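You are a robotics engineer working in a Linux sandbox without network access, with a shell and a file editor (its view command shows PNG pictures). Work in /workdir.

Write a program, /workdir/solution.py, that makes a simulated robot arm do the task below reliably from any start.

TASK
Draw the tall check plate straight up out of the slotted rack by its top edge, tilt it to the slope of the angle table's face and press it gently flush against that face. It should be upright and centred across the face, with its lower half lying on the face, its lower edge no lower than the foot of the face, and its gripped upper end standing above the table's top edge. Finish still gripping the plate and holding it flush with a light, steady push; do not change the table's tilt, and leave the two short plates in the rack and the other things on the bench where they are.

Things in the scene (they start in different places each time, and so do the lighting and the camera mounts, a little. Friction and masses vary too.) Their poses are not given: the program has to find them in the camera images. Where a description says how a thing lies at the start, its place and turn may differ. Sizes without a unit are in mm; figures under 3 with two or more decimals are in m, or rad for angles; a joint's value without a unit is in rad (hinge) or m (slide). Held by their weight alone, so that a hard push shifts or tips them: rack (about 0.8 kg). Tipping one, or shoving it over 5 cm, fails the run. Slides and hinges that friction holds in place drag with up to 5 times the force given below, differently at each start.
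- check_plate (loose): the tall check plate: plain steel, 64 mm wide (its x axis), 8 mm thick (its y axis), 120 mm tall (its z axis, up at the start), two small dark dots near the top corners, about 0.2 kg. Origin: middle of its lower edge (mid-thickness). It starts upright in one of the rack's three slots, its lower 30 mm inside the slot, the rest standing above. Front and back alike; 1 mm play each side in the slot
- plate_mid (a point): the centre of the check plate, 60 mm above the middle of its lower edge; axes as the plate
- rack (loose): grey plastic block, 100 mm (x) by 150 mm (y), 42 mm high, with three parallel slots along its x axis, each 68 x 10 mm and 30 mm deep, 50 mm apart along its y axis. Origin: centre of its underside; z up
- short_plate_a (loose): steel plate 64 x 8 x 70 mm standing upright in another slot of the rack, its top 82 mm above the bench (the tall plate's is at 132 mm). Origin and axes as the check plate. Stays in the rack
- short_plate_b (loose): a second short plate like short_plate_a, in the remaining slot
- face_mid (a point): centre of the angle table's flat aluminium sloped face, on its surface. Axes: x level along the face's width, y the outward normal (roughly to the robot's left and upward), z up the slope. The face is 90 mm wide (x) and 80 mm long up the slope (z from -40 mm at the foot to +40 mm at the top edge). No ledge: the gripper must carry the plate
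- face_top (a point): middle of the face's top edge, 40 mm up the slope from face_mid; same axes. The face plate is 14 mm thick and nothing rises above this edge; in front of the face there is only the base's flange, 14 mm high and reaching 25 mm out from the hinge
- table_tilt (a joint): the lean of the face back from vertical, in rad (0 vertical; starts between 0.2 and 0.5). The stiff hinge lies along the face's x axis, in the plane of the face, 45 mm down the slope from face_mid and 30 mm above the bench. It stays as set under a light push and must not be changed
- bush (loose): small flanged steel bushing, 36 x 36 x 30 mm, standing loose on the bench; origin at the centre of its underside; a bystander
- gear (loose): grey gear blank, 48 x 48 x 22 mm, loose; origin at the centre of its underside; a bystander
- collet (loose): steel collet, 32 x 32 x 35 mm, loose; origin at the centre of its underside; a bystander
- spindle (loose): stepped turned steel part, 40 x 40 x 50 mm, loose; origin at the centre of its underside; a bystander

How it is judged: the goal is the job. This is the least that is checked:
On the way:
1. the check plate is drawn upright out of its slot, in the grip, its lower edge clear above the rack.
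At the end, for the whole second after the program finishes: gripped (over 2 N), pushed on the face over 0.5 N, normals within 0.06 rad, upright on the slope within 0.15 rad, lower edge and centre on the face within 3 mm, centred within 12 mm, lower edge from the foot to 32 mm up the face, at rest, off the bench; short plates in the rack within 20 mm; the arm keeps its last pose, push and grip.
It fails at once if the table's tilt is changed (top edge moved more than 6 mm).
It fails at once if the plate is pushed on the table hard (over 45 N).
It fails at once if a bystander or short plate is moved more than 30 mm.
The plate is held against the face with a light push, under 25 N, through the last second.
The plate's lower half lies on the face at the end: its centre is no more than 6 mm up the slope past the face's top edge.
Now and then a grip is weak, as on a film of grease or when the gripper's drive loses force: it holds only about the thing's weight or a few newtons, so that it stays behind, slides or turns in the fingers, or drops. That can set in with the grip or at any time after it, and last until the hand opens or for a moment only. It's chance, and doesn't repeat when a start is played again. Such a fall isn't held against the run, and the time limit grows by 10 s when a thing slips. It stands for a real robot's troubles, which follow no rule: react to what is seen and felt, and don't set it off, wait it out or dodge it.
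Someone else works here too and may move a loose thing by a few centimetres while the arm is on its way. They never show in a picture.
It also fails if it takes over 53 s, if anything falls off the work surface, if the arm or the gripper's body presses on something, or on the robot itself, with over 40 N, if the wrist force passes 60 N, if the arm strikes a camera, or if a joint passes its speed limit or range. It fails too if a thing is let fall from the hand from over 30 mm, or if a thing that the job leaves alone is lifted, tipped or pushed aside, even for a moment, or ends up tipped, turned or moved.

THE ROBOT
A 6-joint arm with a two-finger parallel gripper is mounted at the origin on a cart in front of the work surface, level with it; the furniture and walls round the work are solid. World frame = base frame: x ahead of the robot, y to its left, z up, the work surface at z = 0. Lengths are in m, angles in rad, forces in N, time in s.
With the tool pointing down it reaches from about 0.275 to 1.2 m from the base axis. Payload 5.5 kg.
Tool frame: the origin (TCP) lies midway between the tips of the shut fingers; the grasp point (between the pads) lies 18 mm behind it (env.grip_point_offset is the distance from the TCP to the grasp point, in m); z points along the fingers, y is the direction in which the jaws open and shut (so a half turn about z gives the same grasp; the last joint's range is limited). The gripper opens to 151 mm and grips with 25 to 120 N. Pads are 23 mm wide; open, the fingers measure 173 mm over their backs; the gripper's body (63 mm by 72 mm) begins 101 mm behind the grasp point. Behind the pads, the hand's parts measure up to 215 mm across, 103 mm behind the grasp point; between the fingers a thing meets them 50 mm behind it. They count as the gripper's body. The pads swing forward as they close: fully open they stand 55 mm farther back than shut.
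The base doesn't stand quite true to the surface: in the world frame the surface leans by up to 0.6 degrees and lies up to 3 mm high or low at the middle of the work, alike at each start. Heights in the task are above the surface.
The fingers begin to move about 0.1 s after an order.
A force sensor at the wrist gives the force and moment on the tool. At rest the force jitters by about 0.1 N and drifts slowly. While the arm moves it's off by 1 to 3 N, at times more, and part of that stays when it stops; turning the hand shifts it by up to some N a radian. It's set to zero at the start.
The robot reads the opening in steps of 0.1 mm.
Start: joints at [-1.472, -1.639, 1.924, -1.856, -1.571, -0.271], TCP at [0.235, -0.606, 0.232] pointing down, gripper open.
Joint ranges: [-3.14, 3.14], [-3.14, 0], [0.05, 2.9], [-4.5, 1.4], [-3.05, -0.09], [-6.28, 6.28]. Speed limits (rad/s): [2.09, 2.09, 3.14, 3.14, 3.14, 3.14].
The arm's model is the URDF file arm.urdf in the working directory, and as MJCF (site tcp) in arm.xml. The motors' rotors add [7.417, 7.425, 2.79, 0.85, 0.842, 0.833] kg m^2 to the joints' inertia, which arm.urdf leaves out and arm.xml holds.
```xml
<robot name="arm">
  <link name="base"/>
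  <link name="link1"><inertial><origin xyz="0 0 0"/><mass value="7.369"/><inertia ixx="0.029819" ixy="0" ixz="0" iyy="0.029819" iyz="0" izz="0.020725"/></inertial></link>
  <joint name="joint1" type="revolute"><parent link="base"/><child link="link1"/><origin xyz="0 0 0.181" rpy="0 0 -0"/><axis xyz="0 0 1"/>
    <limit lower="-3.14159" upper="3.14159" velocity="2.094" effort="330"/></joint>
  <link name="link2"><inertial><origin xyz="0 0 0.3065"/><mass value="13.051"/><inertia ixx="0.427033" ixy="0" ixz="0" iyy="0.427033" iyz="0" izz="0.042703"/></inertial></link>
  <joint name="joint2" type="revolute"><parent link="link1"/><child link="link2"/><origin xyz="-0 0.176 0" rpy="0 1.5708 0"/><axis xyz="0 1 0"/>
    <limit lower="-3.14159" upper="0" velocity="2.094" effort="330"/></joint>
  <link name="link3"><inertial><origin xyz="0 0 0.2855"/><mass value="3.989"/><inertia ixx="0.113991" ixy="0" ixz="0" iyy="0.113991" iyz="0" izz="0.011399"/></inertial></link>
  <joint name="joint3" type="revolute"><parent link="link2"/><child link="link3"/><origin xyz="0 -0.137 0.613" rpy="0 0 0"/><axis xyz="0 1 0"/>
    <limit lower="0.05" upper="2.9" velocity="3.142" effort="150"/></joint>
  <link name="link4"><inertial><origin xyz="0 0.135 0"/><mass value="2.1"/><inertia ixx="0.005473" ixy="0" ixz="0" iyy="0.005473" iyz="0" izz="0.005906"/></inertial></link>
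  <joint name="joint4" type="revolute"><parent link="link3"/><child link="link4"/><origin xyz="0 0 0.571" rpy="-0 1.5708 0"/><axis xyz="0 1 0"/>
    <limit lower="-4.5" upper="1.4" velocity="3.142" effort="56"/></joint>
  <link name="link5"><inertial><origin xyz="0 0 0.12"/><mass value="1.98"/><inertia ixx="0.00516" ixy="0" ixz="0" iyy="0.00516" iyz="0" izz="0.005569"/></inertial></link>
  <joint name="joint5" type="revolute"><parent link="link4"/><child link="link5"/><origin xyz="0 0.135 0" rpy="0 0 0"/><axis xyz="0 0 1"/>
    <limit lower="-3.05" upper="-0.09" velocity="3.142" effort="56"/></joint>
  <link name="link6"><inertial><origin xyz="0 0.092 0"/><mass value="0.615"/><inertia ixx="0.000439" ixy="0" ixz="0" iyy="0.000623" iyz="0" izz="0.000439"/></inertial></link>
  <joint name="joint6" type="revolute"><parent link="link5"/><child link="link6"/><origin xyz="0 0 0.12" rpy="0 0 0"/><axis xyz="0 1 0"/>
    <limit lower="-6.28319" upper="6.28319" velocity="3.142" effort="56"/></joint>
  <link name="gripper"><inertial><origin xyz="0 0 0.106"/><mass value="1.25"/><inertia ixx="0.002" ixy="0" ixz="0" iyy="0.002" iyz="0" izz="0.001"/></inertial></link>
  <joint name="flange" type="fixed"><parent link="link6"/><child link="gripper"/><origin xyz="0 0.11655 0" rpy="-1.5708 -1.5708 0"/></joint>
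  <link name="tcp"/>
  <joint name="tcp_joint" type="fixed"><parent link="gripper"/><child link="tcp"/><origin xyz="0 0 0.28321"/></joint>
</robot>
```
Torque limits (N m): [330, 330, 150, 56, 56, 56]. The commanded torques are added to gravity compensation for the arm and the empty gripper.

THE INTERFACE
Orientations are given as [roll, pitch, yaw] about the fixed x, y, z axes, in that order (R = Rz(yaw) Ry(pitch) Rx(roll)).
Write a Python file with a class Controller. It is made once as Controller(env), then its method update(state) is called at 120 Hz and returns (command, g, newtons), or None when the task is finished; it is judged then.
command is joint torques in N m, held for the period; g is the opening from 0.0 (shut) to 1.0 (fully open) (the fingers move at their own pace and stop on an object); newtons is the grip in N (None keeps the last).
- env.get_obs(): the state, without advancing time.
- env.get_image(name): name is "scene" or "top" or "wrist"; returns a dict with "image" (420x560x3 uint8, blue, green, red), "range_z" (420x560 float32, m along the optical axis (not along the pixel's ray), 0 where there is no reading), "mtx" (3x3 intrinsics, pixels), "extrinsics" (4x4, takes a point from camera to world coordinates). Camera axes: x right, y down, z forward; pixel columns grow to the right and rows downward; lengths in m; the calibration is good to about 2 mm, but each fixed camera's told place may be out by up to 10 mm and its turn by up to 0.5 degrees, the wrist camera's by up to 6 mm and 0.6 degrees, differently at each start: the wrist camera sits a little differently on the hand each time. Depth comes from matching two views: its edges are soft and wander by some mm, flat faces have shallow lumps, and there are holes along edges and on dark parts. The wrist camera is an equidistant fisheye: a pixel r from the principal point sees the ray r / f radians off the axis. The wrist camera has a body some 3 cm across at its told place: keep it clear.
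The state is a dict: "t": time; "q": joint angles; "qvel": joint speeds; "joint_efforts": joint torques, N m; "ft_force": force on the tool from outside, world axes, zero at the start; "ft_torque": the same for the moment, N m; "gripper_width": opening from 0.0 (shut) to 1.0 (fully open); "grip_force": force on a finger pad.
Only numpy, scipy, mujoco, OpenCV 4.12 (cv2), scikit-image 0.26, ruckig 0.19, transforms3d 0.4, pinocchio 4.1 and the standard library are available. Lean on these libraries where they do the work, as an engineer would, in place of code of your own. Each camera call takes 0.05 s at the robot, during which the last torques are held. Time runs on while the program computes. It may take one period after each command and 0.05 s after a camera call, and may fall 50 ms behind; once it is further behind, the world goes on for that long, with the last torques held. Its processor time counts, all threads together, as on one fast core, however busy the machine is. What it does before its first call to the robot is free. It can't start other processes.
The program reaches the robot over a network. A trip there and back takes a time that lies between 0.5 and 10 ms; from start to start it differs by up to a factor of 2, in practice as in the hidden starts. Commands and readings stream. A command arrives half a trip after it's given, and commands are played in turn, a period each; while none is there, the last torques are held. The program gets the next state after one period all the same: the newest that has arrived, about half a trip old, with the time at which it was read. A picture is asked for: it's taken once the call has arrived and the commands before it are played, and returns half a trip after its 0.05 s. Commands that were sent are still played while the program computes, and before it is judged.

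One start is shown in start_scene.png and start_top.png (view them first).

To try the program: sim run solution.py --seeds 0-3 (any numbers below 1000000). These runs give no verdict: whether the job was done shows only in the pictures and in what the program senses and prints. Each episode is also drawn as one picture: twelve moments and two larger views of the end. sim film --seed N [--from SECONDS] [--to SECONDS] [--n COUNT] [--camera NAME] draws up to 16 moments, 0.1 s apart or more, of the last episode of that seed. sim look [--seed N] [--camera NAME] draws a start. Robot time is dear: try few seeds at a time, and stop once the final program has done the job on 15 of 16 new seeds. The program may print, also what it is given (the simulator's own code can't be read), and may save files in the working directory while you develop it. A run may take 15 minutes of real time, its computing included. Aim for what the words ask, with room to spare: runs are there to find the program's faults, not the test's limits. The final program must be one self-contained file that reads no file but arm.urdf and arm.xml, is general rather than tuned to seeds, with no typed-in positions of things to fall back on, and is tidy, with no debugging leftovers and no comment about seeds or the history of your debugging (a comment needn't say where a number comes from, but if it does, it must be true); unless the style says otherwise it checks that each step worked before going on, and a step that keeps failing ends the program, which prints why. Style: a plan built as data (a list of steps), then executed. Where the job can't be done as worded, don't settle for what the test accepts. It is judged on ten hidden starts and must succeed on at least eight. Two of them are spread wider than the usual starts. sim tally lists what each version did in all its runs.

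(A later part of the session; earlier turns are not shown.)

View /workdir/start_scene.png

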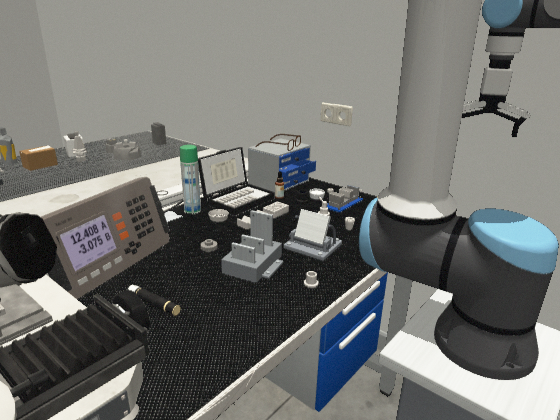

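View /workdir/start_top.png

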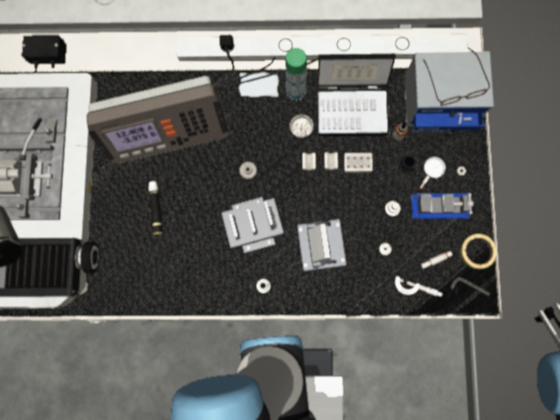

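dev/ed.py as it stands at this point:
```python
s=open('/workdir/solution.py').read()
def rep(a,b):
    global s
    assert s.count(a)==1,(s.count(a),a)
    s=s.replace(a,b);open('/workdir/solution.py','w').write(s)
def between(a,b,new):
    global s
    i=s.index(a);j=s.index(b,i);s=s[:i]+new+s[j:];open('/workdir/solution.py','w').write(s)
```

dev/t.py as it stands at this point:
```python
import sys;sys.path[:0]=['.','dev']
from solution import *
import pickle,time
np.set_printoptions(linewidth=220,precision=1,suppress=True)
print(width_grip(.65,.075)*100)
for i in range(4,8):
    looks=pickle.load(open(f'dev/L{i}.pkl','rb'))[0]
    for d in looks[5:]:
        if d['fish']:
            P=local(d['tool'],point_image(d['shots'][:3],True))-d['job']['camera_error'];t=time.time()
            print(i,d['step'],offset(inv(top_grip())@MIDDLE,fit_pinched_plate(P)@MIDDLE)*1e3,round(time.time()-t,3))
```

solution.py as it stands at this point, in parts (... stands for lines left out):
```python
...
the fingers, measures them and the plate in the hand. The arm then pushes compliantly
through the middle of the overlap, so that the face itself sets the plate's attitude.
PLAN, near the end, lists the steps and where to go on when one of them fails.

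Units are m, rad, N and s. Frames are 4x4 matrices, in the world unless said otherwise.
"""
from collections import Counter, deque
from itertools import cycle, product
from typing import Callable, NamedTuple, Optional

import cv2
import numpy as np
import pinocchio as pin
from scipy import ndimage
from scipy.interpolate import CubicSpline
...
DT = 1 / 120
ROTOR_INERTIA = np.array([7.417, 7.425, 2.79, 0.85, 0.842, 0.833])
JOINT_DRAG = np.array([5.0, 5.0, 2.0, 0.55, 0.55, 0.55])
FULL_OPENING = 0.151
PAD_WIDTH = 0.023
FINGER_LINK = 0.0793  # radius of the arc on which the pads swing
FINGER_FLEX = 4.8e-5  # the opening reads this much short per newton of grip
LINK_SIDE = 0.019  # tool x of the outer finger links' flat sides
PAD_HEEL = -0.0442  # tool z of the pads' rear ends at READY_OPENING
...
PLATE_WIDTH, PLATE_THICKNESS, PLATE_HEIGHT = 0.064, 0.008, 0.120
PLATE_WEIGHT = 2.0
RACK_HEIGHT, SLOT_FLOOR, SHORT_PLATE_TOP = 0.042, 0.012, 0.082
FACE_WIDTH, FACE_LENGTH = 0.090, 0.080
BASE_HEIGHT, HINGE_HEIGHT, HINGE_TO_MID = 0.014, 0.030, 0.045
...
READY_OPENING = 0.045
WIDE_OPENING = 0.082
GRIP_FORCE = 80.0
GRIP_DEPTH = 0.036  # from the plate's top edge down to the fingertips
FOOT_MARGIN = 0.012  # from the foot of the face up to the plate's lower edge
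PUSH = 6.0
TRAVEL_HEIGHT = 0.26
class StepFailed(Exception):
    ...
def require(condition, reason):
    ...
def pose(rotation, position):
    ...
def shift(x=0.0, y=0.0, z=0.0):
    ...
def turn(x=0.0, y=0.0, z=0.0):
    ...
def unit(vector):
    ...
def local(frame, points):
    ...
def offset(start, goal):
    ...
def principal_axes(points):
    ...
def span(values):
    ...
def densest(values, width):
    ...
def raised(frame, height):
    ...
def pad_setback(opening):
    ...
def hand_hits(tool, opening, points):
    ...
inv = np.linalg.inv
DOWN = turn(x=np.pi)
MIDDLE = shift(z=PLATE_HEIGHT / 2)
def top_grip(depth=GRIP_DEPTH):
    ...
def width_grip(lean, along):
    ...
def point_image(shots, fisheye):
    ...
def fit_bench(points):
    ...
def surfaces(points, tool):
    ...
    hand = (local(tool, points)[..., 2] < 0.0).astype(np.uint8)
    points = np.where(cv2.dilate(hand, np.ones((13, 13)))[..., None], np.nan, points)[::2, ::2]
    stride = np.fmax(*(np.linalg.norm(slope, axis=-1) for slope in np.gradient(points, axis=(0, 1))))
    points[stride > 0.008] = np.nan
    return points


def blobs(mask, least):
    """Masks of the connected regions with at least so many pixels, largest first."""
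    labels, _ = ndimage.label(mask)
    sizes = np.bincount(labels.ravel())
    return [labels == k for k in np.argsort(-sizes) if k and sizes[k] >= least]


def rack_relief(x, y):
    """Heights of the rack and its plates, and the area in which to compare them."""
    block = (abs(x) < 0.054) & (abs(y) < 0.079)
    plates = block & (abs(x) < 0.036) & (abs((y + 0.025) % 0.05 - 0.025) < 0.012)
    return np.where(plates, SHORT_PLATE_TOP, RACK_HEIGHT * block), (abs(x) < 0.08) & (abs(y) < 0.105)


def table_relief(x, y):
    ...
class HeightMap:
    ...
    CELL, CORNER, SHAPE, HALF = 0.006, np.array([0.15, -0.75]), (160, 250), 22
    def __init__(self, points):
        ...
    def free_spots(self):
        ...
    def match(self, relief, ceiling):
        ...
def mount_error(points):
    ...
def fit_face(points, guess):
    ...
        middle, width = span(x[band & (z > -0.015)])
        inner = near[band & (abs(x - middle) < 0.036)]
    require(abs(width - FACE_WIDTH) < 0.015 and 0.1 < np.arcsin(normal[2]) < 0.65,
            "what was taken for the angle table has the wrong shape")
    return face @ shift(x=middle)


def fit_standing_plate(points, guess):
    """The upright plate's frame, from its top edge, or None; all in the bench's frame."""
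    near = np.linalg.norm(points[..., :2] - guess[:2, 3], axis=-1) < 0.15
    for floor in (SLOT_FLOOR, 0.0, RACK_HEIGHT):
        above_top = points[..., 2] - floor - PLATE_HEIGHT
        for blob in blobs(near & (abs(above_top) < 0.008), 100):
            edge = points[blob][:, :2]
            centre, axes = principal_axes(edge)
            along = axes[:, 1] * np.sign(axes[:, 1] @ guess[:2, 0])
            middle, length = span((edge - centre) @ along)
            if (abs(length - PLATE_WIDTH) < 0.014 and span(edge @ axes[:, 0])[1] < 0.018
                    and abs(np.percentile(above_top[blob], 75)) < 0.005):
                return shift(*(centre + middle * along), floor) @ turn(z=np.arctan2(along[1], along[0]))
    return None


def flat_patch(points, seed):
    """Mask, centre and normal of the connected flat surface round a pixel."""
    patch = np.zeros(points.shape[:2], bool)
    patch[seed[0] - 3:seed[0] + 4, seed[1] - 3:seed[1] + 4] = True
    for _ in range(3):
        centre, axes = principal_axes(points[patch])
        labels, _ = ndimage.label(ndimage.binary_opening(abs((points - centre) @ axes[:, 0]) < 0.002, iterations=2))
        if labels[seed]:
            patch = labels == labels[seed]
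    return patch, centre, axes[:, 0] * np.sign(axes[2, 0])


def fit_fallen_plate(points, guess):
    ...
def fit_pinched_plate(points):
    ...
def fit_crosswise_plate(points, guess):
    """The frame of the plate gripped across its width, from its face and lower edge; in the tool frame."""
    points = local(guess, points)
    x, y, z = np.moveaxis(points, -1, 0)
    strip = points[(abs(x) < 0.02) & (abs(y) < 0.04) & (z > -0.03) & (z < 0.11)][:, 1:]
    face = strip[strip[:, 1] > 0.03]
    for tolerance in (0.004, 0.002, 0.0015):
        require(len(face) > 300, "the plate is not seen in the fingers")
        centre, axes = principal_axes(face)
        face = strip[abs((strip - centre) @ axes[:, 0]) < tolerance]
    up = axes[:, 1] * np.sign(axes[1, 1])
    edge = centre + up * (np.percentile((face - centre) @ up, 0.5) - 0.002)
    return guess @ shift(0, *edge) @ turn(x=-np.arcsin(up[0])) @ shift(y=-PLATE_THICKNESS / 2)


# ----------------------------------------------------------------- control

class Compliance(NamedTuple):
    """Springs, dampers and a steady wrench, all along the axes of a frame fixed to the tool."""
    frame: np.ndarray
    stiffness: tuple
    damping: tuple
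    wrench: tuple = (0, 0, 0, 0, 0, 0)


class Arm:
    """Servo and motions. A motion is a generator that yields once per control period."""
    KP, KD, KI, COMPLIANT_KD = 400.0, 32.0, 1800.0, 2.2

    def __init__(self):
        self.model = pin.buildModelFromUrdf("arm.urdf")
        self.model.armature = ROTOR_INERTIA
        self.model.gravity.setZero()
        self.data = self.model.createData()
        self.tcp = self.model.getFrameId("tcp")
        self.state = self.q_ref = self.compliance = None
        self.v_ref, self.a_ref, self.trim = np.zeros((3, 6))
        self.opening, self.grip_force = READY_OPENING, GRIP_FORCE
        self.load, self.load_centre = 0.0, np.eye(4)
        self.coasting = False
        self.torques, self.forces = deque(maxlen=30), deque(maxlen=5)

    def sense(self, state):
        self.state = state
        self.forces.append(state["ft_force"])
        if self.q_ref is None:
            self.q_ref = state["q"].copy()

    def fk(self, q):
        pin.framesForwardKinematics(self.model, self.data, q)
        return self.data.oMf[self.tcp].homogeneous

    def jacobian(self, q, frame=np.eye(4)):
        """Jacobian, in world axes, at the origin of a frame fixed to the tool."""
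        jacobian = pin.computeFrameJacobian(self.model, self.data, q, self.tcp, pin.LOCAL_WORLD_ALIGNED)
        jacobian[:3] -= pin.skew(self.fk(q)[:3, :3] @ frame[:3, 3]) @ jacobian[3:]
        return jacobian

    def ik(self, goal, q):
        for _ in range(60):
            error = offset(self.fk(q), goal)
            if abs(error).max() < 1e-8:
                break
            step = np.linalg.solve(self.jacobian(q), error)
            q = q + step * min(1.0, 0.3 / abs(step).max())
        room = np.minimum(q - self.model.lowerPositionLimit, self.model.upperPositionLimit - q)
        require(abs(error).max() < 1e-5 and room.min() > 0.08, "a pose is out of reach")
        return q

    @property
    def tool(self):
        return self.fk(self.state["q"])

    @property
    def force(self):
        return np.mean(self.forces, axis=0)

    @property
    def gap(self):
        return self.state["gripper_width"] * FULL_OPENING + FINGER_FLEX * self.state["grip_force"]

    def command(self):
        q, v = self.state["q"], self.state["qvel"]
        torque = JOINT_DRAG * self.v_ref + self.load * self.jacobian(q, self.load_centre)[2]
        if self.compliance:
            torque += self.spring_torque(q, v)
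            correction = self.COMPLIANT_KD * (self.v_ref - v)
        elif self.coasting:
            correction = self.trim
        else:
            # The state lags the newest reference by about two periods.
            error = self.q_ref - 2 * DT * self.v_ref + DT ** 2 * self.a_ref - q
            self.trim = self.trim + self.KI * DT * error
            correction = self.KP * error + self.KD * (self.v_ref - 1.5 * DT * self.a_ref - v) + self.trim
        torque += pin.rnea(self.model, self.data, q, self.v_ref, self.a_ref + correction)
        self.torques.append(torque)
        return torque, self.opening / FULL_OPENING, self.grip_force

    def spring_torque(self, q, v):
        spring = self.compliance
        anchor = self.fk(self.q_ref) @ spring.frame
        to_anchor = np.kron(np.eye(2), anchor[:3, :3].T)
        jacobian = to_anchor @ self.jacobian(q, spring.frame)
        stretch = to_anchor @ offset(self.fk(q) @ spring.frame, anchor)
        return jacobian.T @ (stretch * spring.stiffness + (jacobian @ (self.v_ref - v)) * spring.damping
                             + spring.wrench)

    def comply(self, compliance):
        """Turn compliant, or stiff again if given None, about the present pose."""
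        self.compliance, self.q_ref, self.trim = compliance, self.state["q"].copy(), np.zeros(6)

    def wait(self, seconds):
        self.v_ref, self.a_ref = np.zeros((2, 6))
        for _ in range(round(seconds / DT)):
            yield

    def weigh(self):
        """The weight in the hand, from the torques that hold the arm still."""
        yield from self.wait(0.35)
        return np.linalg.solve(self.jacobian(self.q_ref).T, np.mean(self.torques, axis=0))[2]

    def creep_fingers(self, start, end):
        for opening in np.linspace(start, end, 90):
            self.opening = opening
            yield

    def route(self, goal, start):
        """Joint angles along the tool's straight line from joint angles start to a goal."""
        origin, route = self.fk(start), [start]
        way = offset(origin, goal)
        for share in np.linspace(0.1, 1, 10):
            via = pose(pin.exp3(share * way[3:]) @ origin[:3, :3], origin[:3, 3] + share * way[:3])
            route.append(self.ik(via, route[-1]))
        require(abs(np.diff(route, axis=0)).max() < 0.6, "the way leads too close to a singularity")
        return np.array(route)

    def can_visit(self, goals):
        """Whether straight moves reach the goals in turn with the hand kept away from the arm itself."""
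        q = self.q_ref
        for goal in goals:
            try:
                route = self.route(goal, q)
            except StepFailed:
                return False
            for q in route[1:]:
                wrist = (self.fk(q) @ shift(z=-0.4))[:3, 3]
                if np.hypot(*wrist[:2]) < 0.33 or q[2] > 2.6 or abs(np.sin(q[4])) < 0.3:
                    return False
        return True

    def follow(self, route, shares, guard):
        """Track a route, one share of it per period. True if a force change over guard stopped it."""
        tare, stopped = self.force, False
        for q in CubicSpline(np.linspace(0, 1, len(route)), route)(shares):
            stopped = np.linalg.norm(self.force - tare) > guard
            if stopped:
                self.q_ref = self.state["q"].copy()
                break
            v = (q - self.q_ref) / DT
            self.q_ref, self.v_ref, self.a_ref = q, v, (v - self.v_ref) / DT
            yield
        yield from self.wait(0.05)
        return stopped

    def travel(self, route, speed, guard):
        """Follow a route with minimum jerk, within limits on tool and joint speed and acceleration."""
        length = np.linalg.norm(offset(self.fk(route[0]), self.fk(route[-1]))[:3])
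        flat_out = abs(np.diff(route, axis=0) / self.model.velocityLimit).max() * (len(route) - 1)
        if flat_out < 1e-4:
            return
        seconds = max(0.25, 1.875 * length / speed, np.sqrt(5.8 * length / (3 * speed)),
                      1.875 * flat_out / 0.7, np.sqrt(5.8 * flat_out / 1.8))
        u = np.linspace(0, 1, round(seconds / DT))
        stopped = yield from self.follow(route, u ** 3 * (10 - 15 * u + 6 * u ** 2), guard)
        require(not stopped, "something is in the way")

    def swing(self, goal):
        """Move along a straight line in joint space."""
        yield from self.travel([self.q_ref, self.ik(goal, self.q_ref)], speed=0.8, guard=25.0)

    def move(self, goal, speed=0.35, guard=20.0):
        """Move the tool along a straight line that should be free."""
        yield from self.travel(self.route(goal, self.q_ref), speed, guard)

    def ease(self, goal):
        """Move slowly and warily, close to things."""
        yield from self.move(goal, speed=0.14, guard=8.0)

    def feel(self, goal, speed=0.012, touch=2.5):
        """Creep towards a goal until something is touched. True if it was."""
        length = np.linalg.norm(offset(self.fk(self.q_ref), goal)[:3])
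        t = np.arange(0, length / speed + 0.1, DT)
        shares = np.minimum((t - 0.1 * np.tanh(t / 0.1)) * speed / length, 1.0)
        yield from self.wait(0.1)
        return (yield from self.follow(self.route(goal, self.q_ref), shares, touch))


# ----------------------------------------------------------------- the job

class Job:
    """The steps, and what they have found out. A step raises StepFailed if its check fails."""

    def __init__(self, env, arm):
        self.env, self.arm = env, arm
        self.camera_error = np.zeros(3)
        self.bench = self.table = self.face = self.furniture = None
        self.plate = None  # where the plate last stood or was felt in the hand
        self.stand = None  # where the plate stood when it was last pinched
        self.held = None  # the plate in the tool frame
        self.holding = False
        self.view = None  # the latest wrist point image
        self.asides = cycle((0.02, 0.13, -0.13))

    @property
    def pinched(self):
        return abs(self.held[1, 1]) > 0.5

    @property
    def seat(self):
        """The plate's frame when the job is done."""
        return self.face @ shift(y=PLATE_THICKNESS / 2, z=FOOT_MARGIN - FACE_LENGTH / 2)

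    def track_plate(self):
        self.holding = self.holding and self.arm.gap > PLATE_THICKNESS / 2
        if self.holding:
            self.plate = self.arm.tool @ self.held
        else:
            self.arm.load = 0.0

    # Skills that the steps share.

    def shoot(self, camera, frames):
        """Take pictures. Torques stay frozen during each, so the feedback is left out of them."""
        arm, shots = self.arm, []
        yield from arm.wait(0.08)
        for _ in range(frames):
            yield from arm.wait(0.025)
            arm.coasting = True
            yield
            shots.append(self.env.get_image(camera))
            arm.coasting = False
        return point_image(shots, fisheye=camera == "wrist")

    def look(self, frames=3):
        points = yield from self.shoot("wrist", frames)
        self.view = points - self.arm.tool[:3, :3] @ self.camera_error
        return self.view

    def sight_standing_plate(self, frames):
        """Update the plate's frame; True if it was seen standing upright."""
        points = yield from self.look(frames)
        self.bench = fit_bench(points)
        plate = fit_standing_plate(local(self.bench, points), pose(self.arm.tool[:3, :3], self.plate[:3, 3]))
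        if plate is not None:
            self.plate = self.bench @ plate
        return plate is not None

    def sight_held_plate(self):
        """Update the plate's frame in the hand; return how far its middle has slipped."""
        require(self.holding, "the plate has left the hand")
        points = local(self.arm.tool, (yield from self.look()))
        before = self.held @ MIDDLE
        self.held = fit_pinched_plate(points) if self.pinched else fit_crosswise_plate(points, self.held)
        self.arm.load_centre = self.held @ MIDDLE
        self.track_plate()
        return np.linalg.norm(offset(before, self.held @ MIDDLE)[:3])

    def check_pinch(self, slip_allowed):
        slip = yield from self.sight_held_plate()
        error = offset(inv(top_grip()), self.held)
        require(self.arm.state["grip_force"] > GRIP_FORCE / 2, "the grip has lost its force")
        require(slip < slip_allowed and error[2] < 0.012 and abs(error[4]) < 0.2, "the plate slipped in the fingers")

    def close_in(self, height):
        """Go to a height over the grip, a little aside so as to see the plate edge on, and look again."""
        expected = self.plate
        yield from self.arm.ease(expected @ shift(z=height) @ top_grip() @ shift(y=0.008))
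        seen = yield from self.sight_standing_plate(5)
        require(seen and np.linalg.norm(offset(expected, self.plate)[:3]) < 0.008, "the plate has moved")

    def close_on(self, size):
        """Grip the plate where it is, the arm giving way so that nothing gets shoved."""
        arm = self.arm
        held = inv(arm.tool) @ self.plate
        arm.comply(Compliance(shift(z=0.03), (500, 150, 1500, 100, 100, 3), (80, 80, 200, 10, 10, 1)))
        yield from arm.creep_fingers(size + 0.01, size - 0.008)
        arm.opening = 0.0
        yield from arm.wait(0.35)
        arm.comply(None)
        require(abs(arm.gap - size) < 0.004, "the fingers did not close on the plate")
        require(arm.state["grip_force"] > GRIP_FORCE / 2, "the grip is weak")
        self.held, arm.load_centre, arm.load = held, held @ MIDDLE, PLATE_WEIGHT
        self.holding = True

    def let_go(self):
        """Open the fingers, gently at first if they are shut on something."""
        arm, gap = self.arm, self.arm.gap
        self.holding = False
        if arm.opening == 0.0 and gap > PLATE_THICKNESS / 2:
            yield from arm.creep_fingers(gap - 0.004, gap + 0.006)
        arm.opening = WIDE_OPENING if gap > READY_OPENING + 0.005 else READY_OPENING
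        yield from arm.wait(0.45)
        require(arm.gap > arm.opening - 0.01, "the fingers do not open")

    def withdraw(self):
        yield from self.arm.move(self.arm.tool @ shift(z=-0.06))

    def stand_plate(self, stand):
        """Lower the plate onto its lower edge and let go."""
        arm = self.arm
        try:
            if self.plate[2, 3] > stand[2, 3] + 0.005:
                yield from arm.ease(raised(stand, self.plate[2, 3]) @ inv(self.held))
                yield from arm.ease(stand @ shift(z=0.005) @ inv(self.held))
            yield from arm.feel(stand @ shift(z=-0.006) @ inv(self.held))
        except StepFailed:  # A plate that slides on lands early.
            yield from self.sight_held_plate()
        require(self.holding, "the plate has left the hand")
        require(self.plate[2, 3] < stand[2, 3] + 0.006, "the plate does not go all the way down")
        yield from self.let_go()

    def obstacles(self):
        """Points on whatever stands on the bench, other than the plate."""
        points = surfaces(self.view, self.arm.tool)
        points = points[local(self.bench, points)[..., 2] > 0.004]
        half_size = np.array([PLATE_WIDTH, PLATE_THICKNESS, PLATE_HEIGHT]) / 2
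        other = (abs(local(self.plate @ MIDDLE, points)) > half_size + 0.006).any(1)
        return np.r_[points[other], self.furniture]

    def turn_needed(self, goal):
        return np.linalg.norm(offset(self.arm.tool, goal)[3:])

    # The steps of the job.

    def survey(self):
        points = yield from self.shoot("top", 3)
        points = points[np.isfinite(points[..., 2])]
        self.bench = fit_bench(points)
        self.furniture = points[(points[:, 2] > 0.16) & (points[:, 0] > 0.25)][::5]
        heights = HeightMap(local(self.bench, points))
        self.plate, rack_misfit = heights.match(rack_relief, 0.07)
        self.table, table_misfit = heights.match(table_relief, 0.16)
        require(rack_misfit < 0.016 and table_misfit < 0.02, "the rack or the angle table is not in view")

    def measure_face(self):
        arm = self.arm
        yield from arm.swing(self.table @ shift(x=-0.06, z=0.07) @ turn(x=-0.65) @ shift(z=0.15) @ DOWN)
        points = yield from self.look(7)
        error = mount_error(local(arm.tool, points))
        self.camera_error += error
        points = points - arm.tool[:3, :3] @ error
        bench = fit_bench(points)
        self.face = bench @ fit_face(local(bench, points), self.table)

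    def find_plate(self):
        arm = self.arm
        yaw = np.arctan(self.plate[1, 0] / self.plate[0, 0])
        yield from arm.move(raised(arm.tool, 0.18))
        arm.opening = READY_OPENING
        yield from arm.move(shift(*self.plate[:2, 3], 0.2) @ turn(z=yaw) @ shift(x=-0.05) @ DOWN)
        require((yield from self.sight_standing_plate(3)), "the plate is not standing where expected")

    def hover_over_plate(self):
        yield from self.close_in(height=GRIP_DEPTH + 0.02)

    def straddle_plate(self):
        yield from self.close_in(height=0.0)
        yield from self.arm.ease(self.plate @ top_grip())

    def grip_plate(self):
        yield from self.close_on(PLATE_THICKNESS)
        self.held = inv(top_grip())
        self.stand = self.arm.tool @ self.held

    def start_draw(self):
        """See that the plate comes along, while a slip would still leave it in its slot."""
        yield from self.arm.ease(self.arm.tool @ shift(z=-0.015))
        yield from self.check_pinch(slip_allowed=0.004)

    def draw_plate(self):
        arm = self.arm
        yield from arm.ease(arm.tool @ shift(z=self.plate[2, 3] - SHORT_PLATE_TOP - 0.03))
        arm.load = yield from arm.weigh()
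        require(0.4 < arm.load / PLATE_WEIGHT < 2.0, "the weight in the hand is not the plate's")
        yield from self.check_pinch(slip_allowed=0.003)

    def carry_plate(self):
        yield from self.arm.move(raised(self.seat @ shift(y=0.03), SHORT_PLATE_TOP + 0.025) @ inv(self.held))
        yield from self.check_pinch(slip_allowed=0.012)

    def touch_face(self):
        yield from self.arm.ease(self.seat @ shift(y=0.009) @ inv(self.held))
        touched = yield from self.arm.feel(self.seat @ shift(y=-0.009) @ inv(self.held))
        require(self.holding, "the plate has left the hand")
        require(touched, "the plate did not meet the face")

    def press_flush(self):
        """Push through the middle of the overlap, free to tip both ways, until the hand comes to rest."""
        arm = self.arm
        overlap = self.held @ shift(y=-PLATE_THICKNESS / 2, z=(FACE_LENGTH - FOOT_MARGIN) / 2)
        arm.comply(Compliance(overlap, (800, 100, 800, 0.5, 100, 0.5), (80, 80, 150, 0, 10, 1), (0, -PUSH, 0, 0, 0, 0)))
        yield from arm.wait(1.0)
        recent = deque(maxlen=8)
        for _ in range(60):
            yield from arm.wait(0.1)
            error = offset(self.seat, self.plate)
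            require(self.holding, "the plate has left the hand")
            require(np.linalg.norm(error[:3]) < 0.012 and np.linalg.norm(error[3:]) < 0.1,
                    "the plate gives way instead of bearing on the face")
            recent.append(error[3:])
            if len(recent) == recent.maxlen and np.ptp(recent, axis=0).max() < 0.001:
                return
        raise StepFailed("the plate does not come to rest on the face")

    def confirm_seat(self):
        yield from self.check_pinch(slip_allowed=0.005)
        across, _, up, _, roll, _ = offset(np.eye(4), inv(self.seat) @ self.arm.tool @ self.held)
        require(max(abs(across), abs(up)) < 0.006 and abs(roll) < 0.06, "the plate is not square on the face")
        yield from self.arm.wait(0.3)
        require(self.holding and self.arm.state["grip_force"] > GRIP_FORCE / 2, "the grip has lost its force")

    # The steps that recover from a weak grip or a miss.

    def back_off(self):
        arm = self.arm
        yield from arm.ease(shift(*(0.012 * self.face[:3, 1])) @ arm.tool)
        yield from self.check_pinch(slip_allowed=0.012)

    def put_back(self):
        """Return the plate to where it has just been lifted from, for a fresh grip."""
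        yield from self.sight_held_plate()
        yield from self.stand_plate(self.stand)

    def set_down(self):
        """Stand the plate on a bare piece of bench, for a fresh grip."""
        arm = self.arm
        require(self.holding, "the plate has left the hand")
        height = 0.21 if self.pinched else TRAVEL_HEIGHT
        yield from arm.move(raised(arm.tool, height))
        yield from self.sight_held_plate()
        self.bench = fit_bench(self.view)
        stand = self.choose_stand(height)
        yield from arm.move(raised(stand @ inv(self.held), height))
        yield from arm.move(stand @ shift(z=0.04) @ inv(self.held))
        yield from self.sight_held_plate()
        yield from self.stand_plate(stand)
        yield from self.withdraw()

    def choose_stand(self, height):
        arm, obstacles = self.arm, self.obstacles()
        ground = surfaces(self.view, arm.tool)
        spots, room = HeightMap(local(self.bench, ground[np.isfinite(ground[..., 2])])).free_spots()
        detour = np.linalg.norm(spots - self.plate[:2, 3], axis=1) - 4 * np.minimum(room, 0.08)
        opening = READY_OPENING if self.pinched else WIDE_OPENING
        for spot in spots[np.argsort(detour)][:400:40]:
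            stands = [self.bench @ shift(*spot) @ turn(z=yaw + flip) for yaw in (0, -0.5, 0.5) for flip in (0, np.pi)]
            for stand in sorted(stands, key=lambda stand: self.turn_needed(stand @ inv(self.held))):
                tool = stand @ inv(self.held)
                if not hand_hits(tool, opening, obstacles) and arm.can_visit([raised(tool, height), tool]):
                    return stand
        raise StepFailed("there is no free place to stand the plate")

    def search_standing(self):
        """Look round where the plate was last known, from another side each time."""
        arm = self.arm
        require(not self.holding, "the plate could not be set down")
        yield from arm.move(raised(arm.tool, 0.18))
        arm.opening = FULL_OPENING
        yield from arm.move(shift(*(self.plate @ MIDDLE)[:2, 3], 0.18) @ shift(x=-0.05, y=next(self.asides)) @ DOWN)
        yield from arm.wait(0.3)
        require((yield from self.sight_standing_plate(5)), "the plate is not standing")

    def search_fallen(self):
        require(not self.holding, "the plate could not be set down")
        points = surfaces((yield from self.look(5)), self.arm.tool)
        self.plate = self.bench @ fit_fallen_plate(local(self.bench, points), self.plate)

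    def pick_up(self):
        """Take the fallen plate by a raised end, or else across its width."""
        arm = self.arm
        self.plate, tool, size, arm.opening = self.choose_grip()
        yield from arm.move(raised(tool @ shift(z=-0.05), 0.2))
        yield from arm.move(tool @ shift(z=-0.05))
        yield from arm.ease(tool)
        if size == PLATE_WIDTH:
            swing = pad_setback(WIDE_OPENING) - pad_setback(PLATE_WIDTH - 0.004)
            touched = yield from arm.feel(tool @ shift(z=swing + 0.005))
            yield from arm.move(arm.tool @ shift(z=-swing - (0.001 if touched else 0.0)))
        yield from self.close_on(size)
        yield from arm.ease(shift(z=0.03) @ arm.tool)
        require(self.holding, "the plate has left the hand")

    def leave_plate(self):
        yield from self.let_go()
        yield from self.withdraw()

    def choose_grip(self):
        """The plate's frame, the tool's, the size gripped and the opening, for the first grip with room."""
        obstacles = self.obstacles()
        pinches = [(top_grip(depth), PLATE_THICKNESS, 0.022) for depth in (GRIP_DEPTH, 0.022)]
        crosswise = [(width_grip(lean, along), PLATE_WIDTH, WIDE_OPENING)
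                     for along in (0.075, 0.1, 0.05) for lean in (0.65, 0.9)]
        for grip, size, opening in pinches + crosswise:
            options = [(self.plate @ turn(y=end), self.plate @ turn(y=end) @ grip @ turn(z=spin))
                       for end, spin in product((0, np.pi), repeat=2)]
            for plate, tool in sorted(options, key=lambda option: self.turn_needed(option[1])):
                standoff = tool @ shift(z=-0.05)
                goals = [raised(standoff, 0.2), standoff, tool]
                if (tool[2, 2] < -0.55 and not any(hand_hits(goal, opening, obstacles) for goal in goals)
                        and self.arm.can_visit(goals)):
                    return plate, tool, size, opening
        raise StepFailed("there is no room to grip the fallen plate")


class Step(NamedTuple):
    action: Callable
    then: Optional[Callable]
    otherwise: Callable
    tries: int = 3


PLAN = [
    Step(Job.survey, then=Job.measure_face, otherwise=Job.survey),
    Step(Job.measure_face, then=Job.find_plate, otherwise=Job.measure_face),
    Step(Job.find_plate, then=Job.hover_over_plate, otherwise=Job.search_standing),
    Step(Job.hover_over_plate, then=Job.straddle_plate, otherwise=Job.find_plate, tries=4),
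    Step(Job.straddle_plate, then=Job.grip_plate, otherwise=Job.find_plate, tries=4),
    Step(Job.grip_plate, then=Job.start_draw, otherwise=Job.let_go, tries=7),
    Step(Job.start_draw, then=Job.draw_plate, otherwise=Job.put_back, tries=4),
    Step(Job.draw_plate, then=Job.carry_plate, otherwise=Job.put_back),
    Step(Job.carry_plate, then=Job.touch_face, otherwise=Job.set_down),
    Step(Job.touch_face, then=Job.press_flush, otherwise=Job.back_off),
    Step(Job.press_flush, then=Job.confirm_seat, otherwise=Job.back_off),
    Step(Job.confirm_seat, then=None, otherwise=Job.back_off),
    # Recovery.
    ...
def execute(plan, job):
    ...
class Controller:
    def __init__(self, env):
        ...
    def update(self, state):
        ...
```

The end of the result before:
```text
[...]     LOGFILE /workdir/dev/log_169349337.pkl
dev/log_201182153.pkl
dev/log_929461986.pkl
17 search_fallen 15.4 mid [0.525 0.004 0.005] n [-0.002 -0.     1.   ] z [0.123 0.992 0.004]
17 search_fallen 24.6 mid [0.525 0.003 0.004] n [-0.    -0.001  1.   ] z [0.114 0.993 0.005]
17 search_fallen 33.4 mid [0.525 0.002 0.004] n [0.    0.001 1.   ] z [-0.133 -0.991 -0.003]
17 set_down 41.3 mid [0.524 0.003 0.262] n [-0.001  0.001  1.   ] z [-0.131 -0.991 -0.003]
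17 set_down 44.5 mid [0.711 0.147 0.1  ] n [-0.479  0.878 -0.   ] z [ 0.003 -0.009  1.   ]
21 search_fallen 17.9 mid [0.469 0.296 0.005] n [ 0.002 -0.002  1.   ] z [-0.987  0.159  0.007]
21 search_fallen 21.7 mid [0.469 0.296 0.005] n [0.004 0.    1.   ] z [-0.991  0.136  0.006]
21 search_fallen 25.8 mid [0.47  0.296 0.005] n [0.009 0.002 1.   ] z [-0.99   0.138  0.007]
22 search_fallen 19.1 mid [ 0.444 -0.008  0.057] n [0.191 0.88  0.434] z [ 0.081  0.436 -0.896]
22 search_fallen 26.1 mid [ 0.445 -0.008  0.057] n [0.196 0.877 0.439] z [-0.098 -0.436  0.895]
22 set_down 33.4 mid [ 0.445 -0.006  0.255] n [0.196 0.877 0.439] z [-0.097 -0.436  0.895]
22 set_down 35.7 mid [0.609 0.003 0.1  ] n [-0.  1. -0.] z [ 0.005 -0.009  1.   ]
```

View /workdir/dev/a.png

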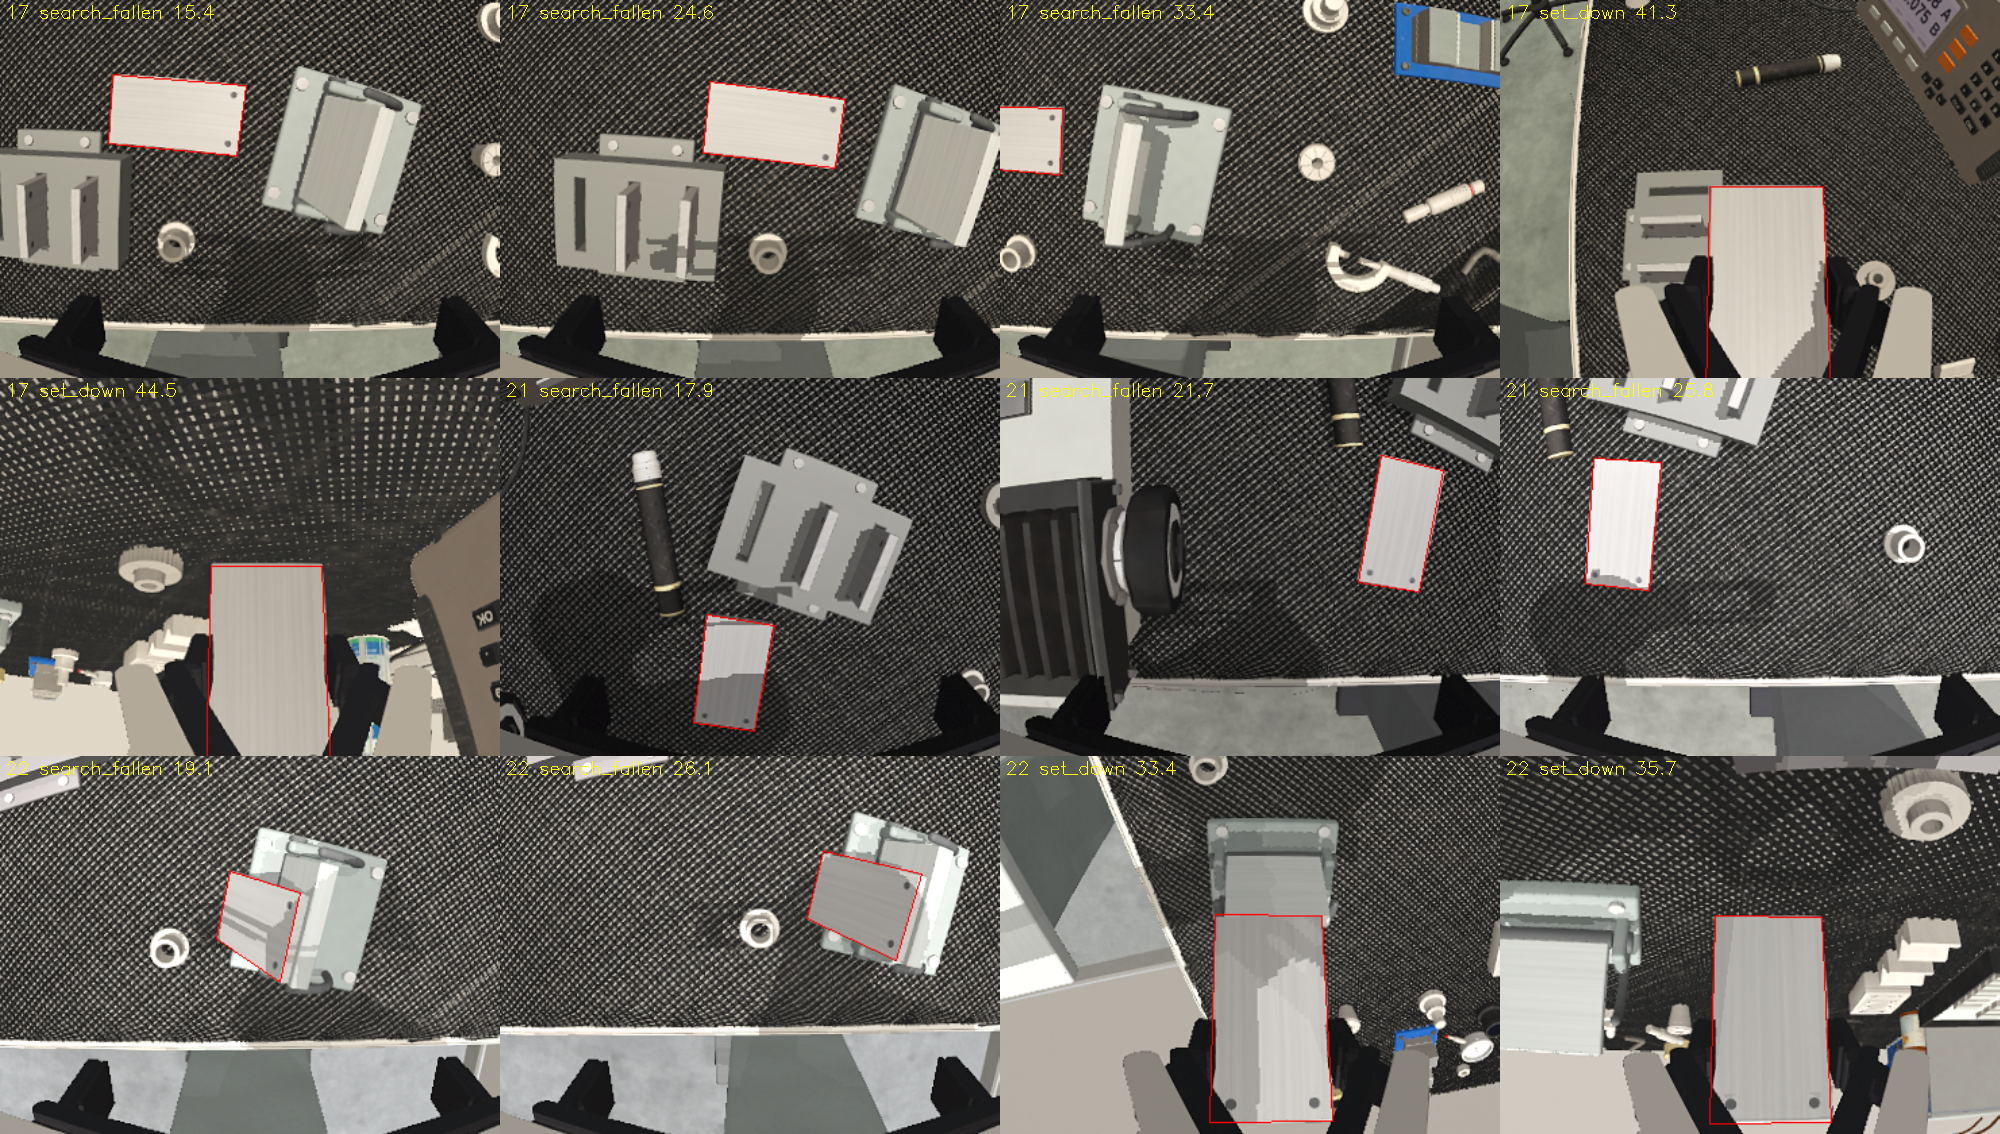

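```bash
cd /workdir; cat > dev/r.py <<'E'
import sys;sys.path[:0]=['/workdir','/workdir/dev']
from solution import *
import pickle,time
np.set_printoptions(linewidth=220,precision=3,suppress=True)
def mkjob(d,log):
    arm=Arm();st=min(log,key=lambda l:abs(l['t']-d['t']));arm.sense(st);j=Job(None,arm);vars(j).update(d['job'])
    j.view=point_image(d['shots'],True)-d['tool'][:3,:3]@j.camera_error;return j
if __name__=='__main__':
  for i in sys.argv[1:]:
    looks,log=pickle.load(open(f'dev/L{i}.pkl','rb'))
    for d in looks:
        if d['step']!='search_fallen':continue
        j=mkjob(d,log);j.plate=j.bench@fit_fallen_plate(local(j.bench,surfaces(j.view,d['tool'])),j.plate);t=time.time()
        try:p,tool,size,o=j.choose_grip();print(i,round(d['t'],1),'tcp',tool[:3,3],'z',tool[:3,2],'x',tool[:3,0],size,round(time.time()-t,2))
        except StepFailed as e:print(i,e)
    for a,b in zip(log,log[1:]):
        if a['step']=='pick_up' and b['step']!='pick_up':print('   end',round(a['t'],1),a['p'],j.arm.fk(a['q'])[:3,2],a['ft_force'],a['gripper_width']*151,a['grip_force'])
    k=np.argmax([np.linalg.norm(l['ft_force']) for l in log]);print('peak',log[k]['t'],log[k]['p'],log[k]['ft_force'])
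E
python dev/r.py 17 21 22 23; python dev/w.py find_plate,hover_over_plate 17 22 23
```

```text
17 15.4 tcp [ 0.509 -0.126  0.006] z [ 0.094  0.78  -0.618] x [0.079 0.614 0.786] 0.064 0.03
17 24.6 tcp [ 0.51  -0.126  0.006] z [ 0.086  0.781 -0.617] x [0.074 0.614 0.787] 0.064 0.03
17 33.4 tcp [0.527 0.016 0.002] z [ 0.076  0.602 -0.794] x [0.11  0.787 0.607] 0.064 0.06
   end 19.1 [ 0.507 -0.151  0.024] [ 0.096  0.777 -0.622] [-3.519 -7.477  2.806] 81.98258620689657 2.5513943355643676
   end 28.5 [ 0.508 -0.151  0.024] [ 0.088  0.779 -0.621] [-6.162 -8.058  4.267] 81.98258620689657 3.7862628581933677
   end 39.8 [0.528 0.016 0.033] [ 0.076  0.602 -0.795] [-0.01  -1.085 -2.534] 59.03819628647215 85.9271847945638
peak 19.0417 [ 0.506 -0.15   0.024] [-13.889 -39.957  35.169]
21 there is no room to grip the fallen plate
21 there is no room to grip the fallen plate
21 there is no room to grip the fallen plate
peak 1.4583 [ 0.475 -0.34   0.189] [ 2.797  3.201 -2.002]
22 19.1 tcp [ 0.433 -0.071  0.185] z [ 0.081  0.436 -0.896] x [ 0.978 -0.207 -0.012] 0.008 0.01
22 26.1 tcp [ 0.444 -0.014  0.066] z [-0.097 -0.431 -0.897] x [ 0.196  0.875 -0.442] 0.064 0.02
   end 22.5 [ 0.433 -0.071  0.185] [ 0.081  0.434 -0.897] [ 0.441  0.008 -0.092] 0.0 0.0
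   end 32.1 [ 0.444 -0.016  0.092] [-0.097 -0.431 -0.897] [ 1.012  0.159 -2.144] 60.11161803713528 86.09650938837149
peak 15.3417 [ 0.451 -0.04   0.132] [ 8.084 23.513  4.735]
23 20.2 tcp [ 0.567 -0.03   0.002] z [ 0.162  0.58  -0.796] x [0.234 0.764 0.605] 0.064 0.02
   end 26.6 [ 0.567 -0.031  0.033] [ 0.163  0.583 -0.796] [-4.451  0.346 -2.138] 58.90401856763927 86.04715920053422
peak 32.2417 [0.466 0.142 0.076] [-4.123  0.787 12.601]
  expected [0.451 0.175 0.013] [0.453 0.176 0.013]
17 hover_over_plate 6.2 mid [0.451 0.175 0.072] n [ 0.114  0.994 -0.   ] z [ 0.006 -0.004  1.   ]
  expected [0.711 0.147 0.004] [0.709 0.147 0.   ]
17 find_plate 50.3 mid [0.711 0.147 0.065] n [-0.479  0.878 -0.002] z [ 0.002 -0.008  1.   ]
  expected [0.709 0.147 0.   ] [0.848 0.188 0.012]
17 hover_over_plate 51.9 mid [0.709 0.147 0.06 ] n [-0.484  0.875  0.   ] z [ 0.004 -0.004  1.   ]
  expected [0.609 0.003 0.001] [ 0.608  0.005 -0.001]
22 find_plate 41.3 mid [0.609 0.003 0.062] n [-0.     1.    -0.001] z [ 0.005 -0.008  1.   ]
  expected [ 0.608  0.005 -0.001] [ 0.608  0.004 -0.001]
22 hover_over_plate 42.9 mid [0.608 0.005 0.06 ] n [-0.004  1.     0.   ] z [ 0.002 -0.008  1.   ]
  expected [0.466 0.142 0.002] [0.463 0.144 0.001]
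23 find_plate 36.7 mid [0.466 0.141 0.064] n [0.479 0.878 0.   ] z [-0.001 -0.008  1.   ]
  expected [0.463 0.144 0.001] [0.463 0.145 0.001]
23 hover_over_plate 38.3 mid [0.463 0.144 0.06 ] n [0.482 0.876 0.   ] z [ 0.012 -0.009  1.   ]
```

```bash
cd /workdir; PYTHONPATH=dev python - <<'E'
from ed import *
rep('''            options = [(self.plate @ turn(y=end), self.plate @ turn(y=end) @ grip @ turn(z=spin))
                       for end, spin in product((0, np.pi), repeat=2)]
''','''            options = [(plate, plate @ grip @ turn(z=spin)) for plate in either_end_up for spin in (0, np.pi)]
''')
rep("        pinches = [(top_grip","        either_end_up = (self.plate, self.plate @ shift(z=PLATE_HEIGHT) @ turn(y=np.pi))\n        pinches = [(top_grip")
rep("import cycle, product","import cycle")
between("def fit_standing_plate","def flat_patch",'''def fit_standing_plate(points, guess):
    """The frame of the upright plate near a guess, from its top edge, or None; all in the bench's frame."""
    plate, reach = None, 0.18
    for floor in (SLOT_FLOOR, 0.0, RACK_HEIGHT):
        above_top = points[..., 2] - floor - PLATE_HEIGHT
        for blob in blobs(abs(above_top) < 0.008, 100):
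            edge = points[blob][:, :2]
            centre, axes = principal_axes(edge)
            along = axes[:, 1] * np.sign(axes[:, 1] @ guess[:2, 0])
            middle, length = span((edge - centre) @ along)
            median, crest = np.percentile(above_top[blob], [55, 90])
            distance = np.linalg.norm(centre - guess[:2, 3])
            if (distance < reach and abs(length - PLATE_WIDTH) < 0.014 and span(edge @ axes[:, 0])[1] < 0.018
                    and abs(crest) < 0.005 and crest - median < 0.004):
                plate = shift(*(centre + middle * along), floor) @ turn(z=np.arctan2(along[1], along[0]))
                reach = distance
    return plate


''')
between("def blobs","def rack_relief",'''def blobs(mask, least):
    """Pixel indices of the connected regions with at least so many pixels."""
    regions = ndimage.value_indices(ndimage.label(mask)[0], ignore_value=0).values()
    return [pixels for pixels in regions if len(pixels[0]) >= least]


''')
rep('''        touched = yield from self.arm.feel(self.seat @ shift(y=-0.009) @ inv(self.held))
        require(self.holding, "the plate has left the hand")
        require(touched, ''','''        require(self.holding, "the plate has left the hand")
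        touched = yield from self.arm.feel(self.seat @ shift(y=-0.009) @ inv(self.held))
        require(touched and self.holding, ''')
rep('''        yield from arm.wait(1.0)
        recent = deque(maxlen=8)
        for _ in range(60):''','''        recent = deque(maxlen=9)
        for _ in range(70):''')
E
python dev/r.py 17 21 22 23 | grep -v "end\|peak"
cat > dev/t.py <<'E'
import sys;sys.path[:0]=['.','dev']
import pickle,time,glob
src=open('solution.py').read().replace("                reach = distance\n","                reach = distance;print('  f%.3f len %.1f thick %.1f crest %.1f flat %.1f n %d'%(floor,length*1e3,span(edge@axes[:,0])[1]*1e3,crest*1e3,(crest-median)*1e3,len(edge)),end='')\n")
exec(src)
for f in sorted(glob.glob('dev/L*.pkl')):
    for d in pickle.load(open(f,'rb'))[0]:
        if d['step'] in('find_plate','search_standing') or (d['step'] in('hover_over_plate','straddle_plate') and len(f)>10):
            P=point_image(d['shots'],True)-d['tool'][:3,:3]@d['job']['camera_error'];b=fit_bench(P);T=d['job'].get('plate',d['job'].get('rack'));t=time.time()
            print(f,d['step'],end='');fit_standing_plate(local(b,P),pose(d['tool'][:3,:3],T[:3,3]));print()
E
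python dev/t.py
```

```text
17 15.4 tcp [0.526 0.017 0.003] z [ 0.072  0.604 -0.793] x [0.1   0.788 0.609] 0.064 0.05
17 24.6 tcp [0.526 0.017 0.004] z [ 0.065  0.605 -0.793] x [0.094 0.788 0.609] 0.064 0.05
17 33.4 tcp [0.527 0.016 0.002] z [ 0.076  0.602 -0.794] x [0.11  0.787 0.607] 0.064 0.06
21 17.9 tcp [0.455 0.298 0.005] z [-0.602  0.1   -0.792] x [ 0.782 -0.123 -0.61 ] 0.064 0.12
21 21.7 tcp [0.456 0.298 0.006] z [-0.604  0.083 -0.792] x [ 0.785 -0.108 -0.61 ] 0.064 0.14
21 25.8 tcp [0.456 0.298 0.005] z [-0.609  0.085 -0.792] x [ 0.781 -0.109 -0.611] 0.064 0.08
22 19.1 tcp [ 0.443 -0.014  0.066] z [-0.103 -0.434 -0.894] x [ 0.18   0.877 -0.446] 0.064 0.02
22 26.1 tcp [ 0.444 -0.014  0.066] z [-0.097 -0.431 -0.897] x [ 0.196  0.875 -0.442] 0.064 0.02
23 20.2 tcp [ 0.567 -0.03   0.002] z [ 0.162  0.58  -0.796] x [0.234 0.764 0.605] 0.064 0.02
dev/L0.pkl find_plate  f0.012 len 61.5 thick 8.8 crest -0.4 flat 1.1 n 569
dev/L1.pkl find_plate  f0.012 len 61.0 thick 7.7 crest 0.9 flat 1.0 n 493
dev/L17.pkl hover_over_plate  f0.012 len 63.7 thick 6.0 crest 0.4 flat 0.8 n 570
dev/L17.pkl straddle_plate  f0.012 len 64.2 thick 6.8 crest 0.5 flat 0.7 n 940
dev/L17.pkl search_standing
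dev/L17.pkl search_standing
dev/L17.pkl search_standing
dev/L17.pkl find_plate  f0.000 len 61.0 thick 6.9 crest 0.6 flat 1.1 n 377
dev/L17.pkl hover_over_plate  f0.000 len 62.2 thick 6.4 crest 0.4 flat 0.8 n 562
dev/L2.pkl find_plate  f0.012 len 61.5 thick 7.9 crest 1.2 flat 1.3 n 494
dev/L20.pkl find_plate  f0.012 len 63.5 thick 8.8 crest 1.1 flat 1.2 n 600
dev/L20.pkl hover_over_plate  f0.012 len 63.6 thick 6.4 crest 1.0 flat 0.8 n 548
dev/L20.pkl straddle_plate  f0.012 len 63.2 thick 6.6 crest 1.0 flat 0.6 n 852
dev/L20.pkl search_standing  f0.012 len 64.1 thick 7.0 crest 1.0 flat 0.8 n 531
dev/L20.pkl find_plate  f0.012 len 63.4 thick 7.6 crest 1.1 flat 1.0 n 515
dev/L20.pkl hover_over_plate  f0.012 len 63.6 thick 6.8 crest 0.9 flat 0.8 n 550
dev/L20.pkl straddle_plate  f0.012 len 63.3 thick 6.5 crest 1.0 flat 0.6 n 892
dev/L21.pkl find_plate  f0.012 len 62.0 thick 7.5 crest 1.1 flat 0.9 n 488
dev/L21.pkl hover_over_plate  f0.012 len 66.1 thick 6.3 crest 1.2 flat 0.8 n 537
dev/L21.pkl straddle_plate  f0.012 len 64.0 thick 6.4 crest 1.1 flat 0.6 n 899
dev/L21.pkl search_standing
dev/L21.pkl search_standing
dev/L21.pkl search_standing
dev/L22.pkl search_standing
dev/L22.pkl search_standing
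dev/L22.pkl find_plate  f0.000 len 61.8 thick 5.8 crest 1.0 flat 1.2 n 360
dev/L22.pkl hover_over_plate  f0.000 len 65.1 thick 6.0 crest 0.8 flat 0.8 n 498
dev/L22.pkl straddle_plate  f0.000 len 65.4 thick 6.7 crest 0.9 flat 0.6 n 814
dev/L23.pkl search_standing
dev/L23.pkl find_plate  f0.000 len 59.8 thick 6.0 crest 0.9 flat 1.1 n 373
dev/L23.pkl hover_over_plate  f0.000 len 64.7 thick 6.4 crest 1.0 flat 0.8 n 559
dev/L23.pkl straddle_plate  f0.000 len 64.5 thick 7.0 crest 1.1 flat 0.6 n 907
dev/L3.pkl find_plate  f0.012 len 61.6 thick 8.4 crest 0.7 flat 1.1 n 564
dev/L4.pkl find_plate  f0.012 len 59.8 thick 7.4 crest 0.7 flat 1.0 n 468
dev/L5.pkl find_plate  f0.012 len 60.1 thick 9.7 crest 1.5 flat 1.1 n 565
dev/L6.pkl find_plate  f0.012 len 61.5 thick 9.4 crest 1.4 flat 1.0 n 628
dev/L7.pkl find_plate  f0.012 len 62.6 thick 8.0 crest 1.6 flat 1.0 n 528
```

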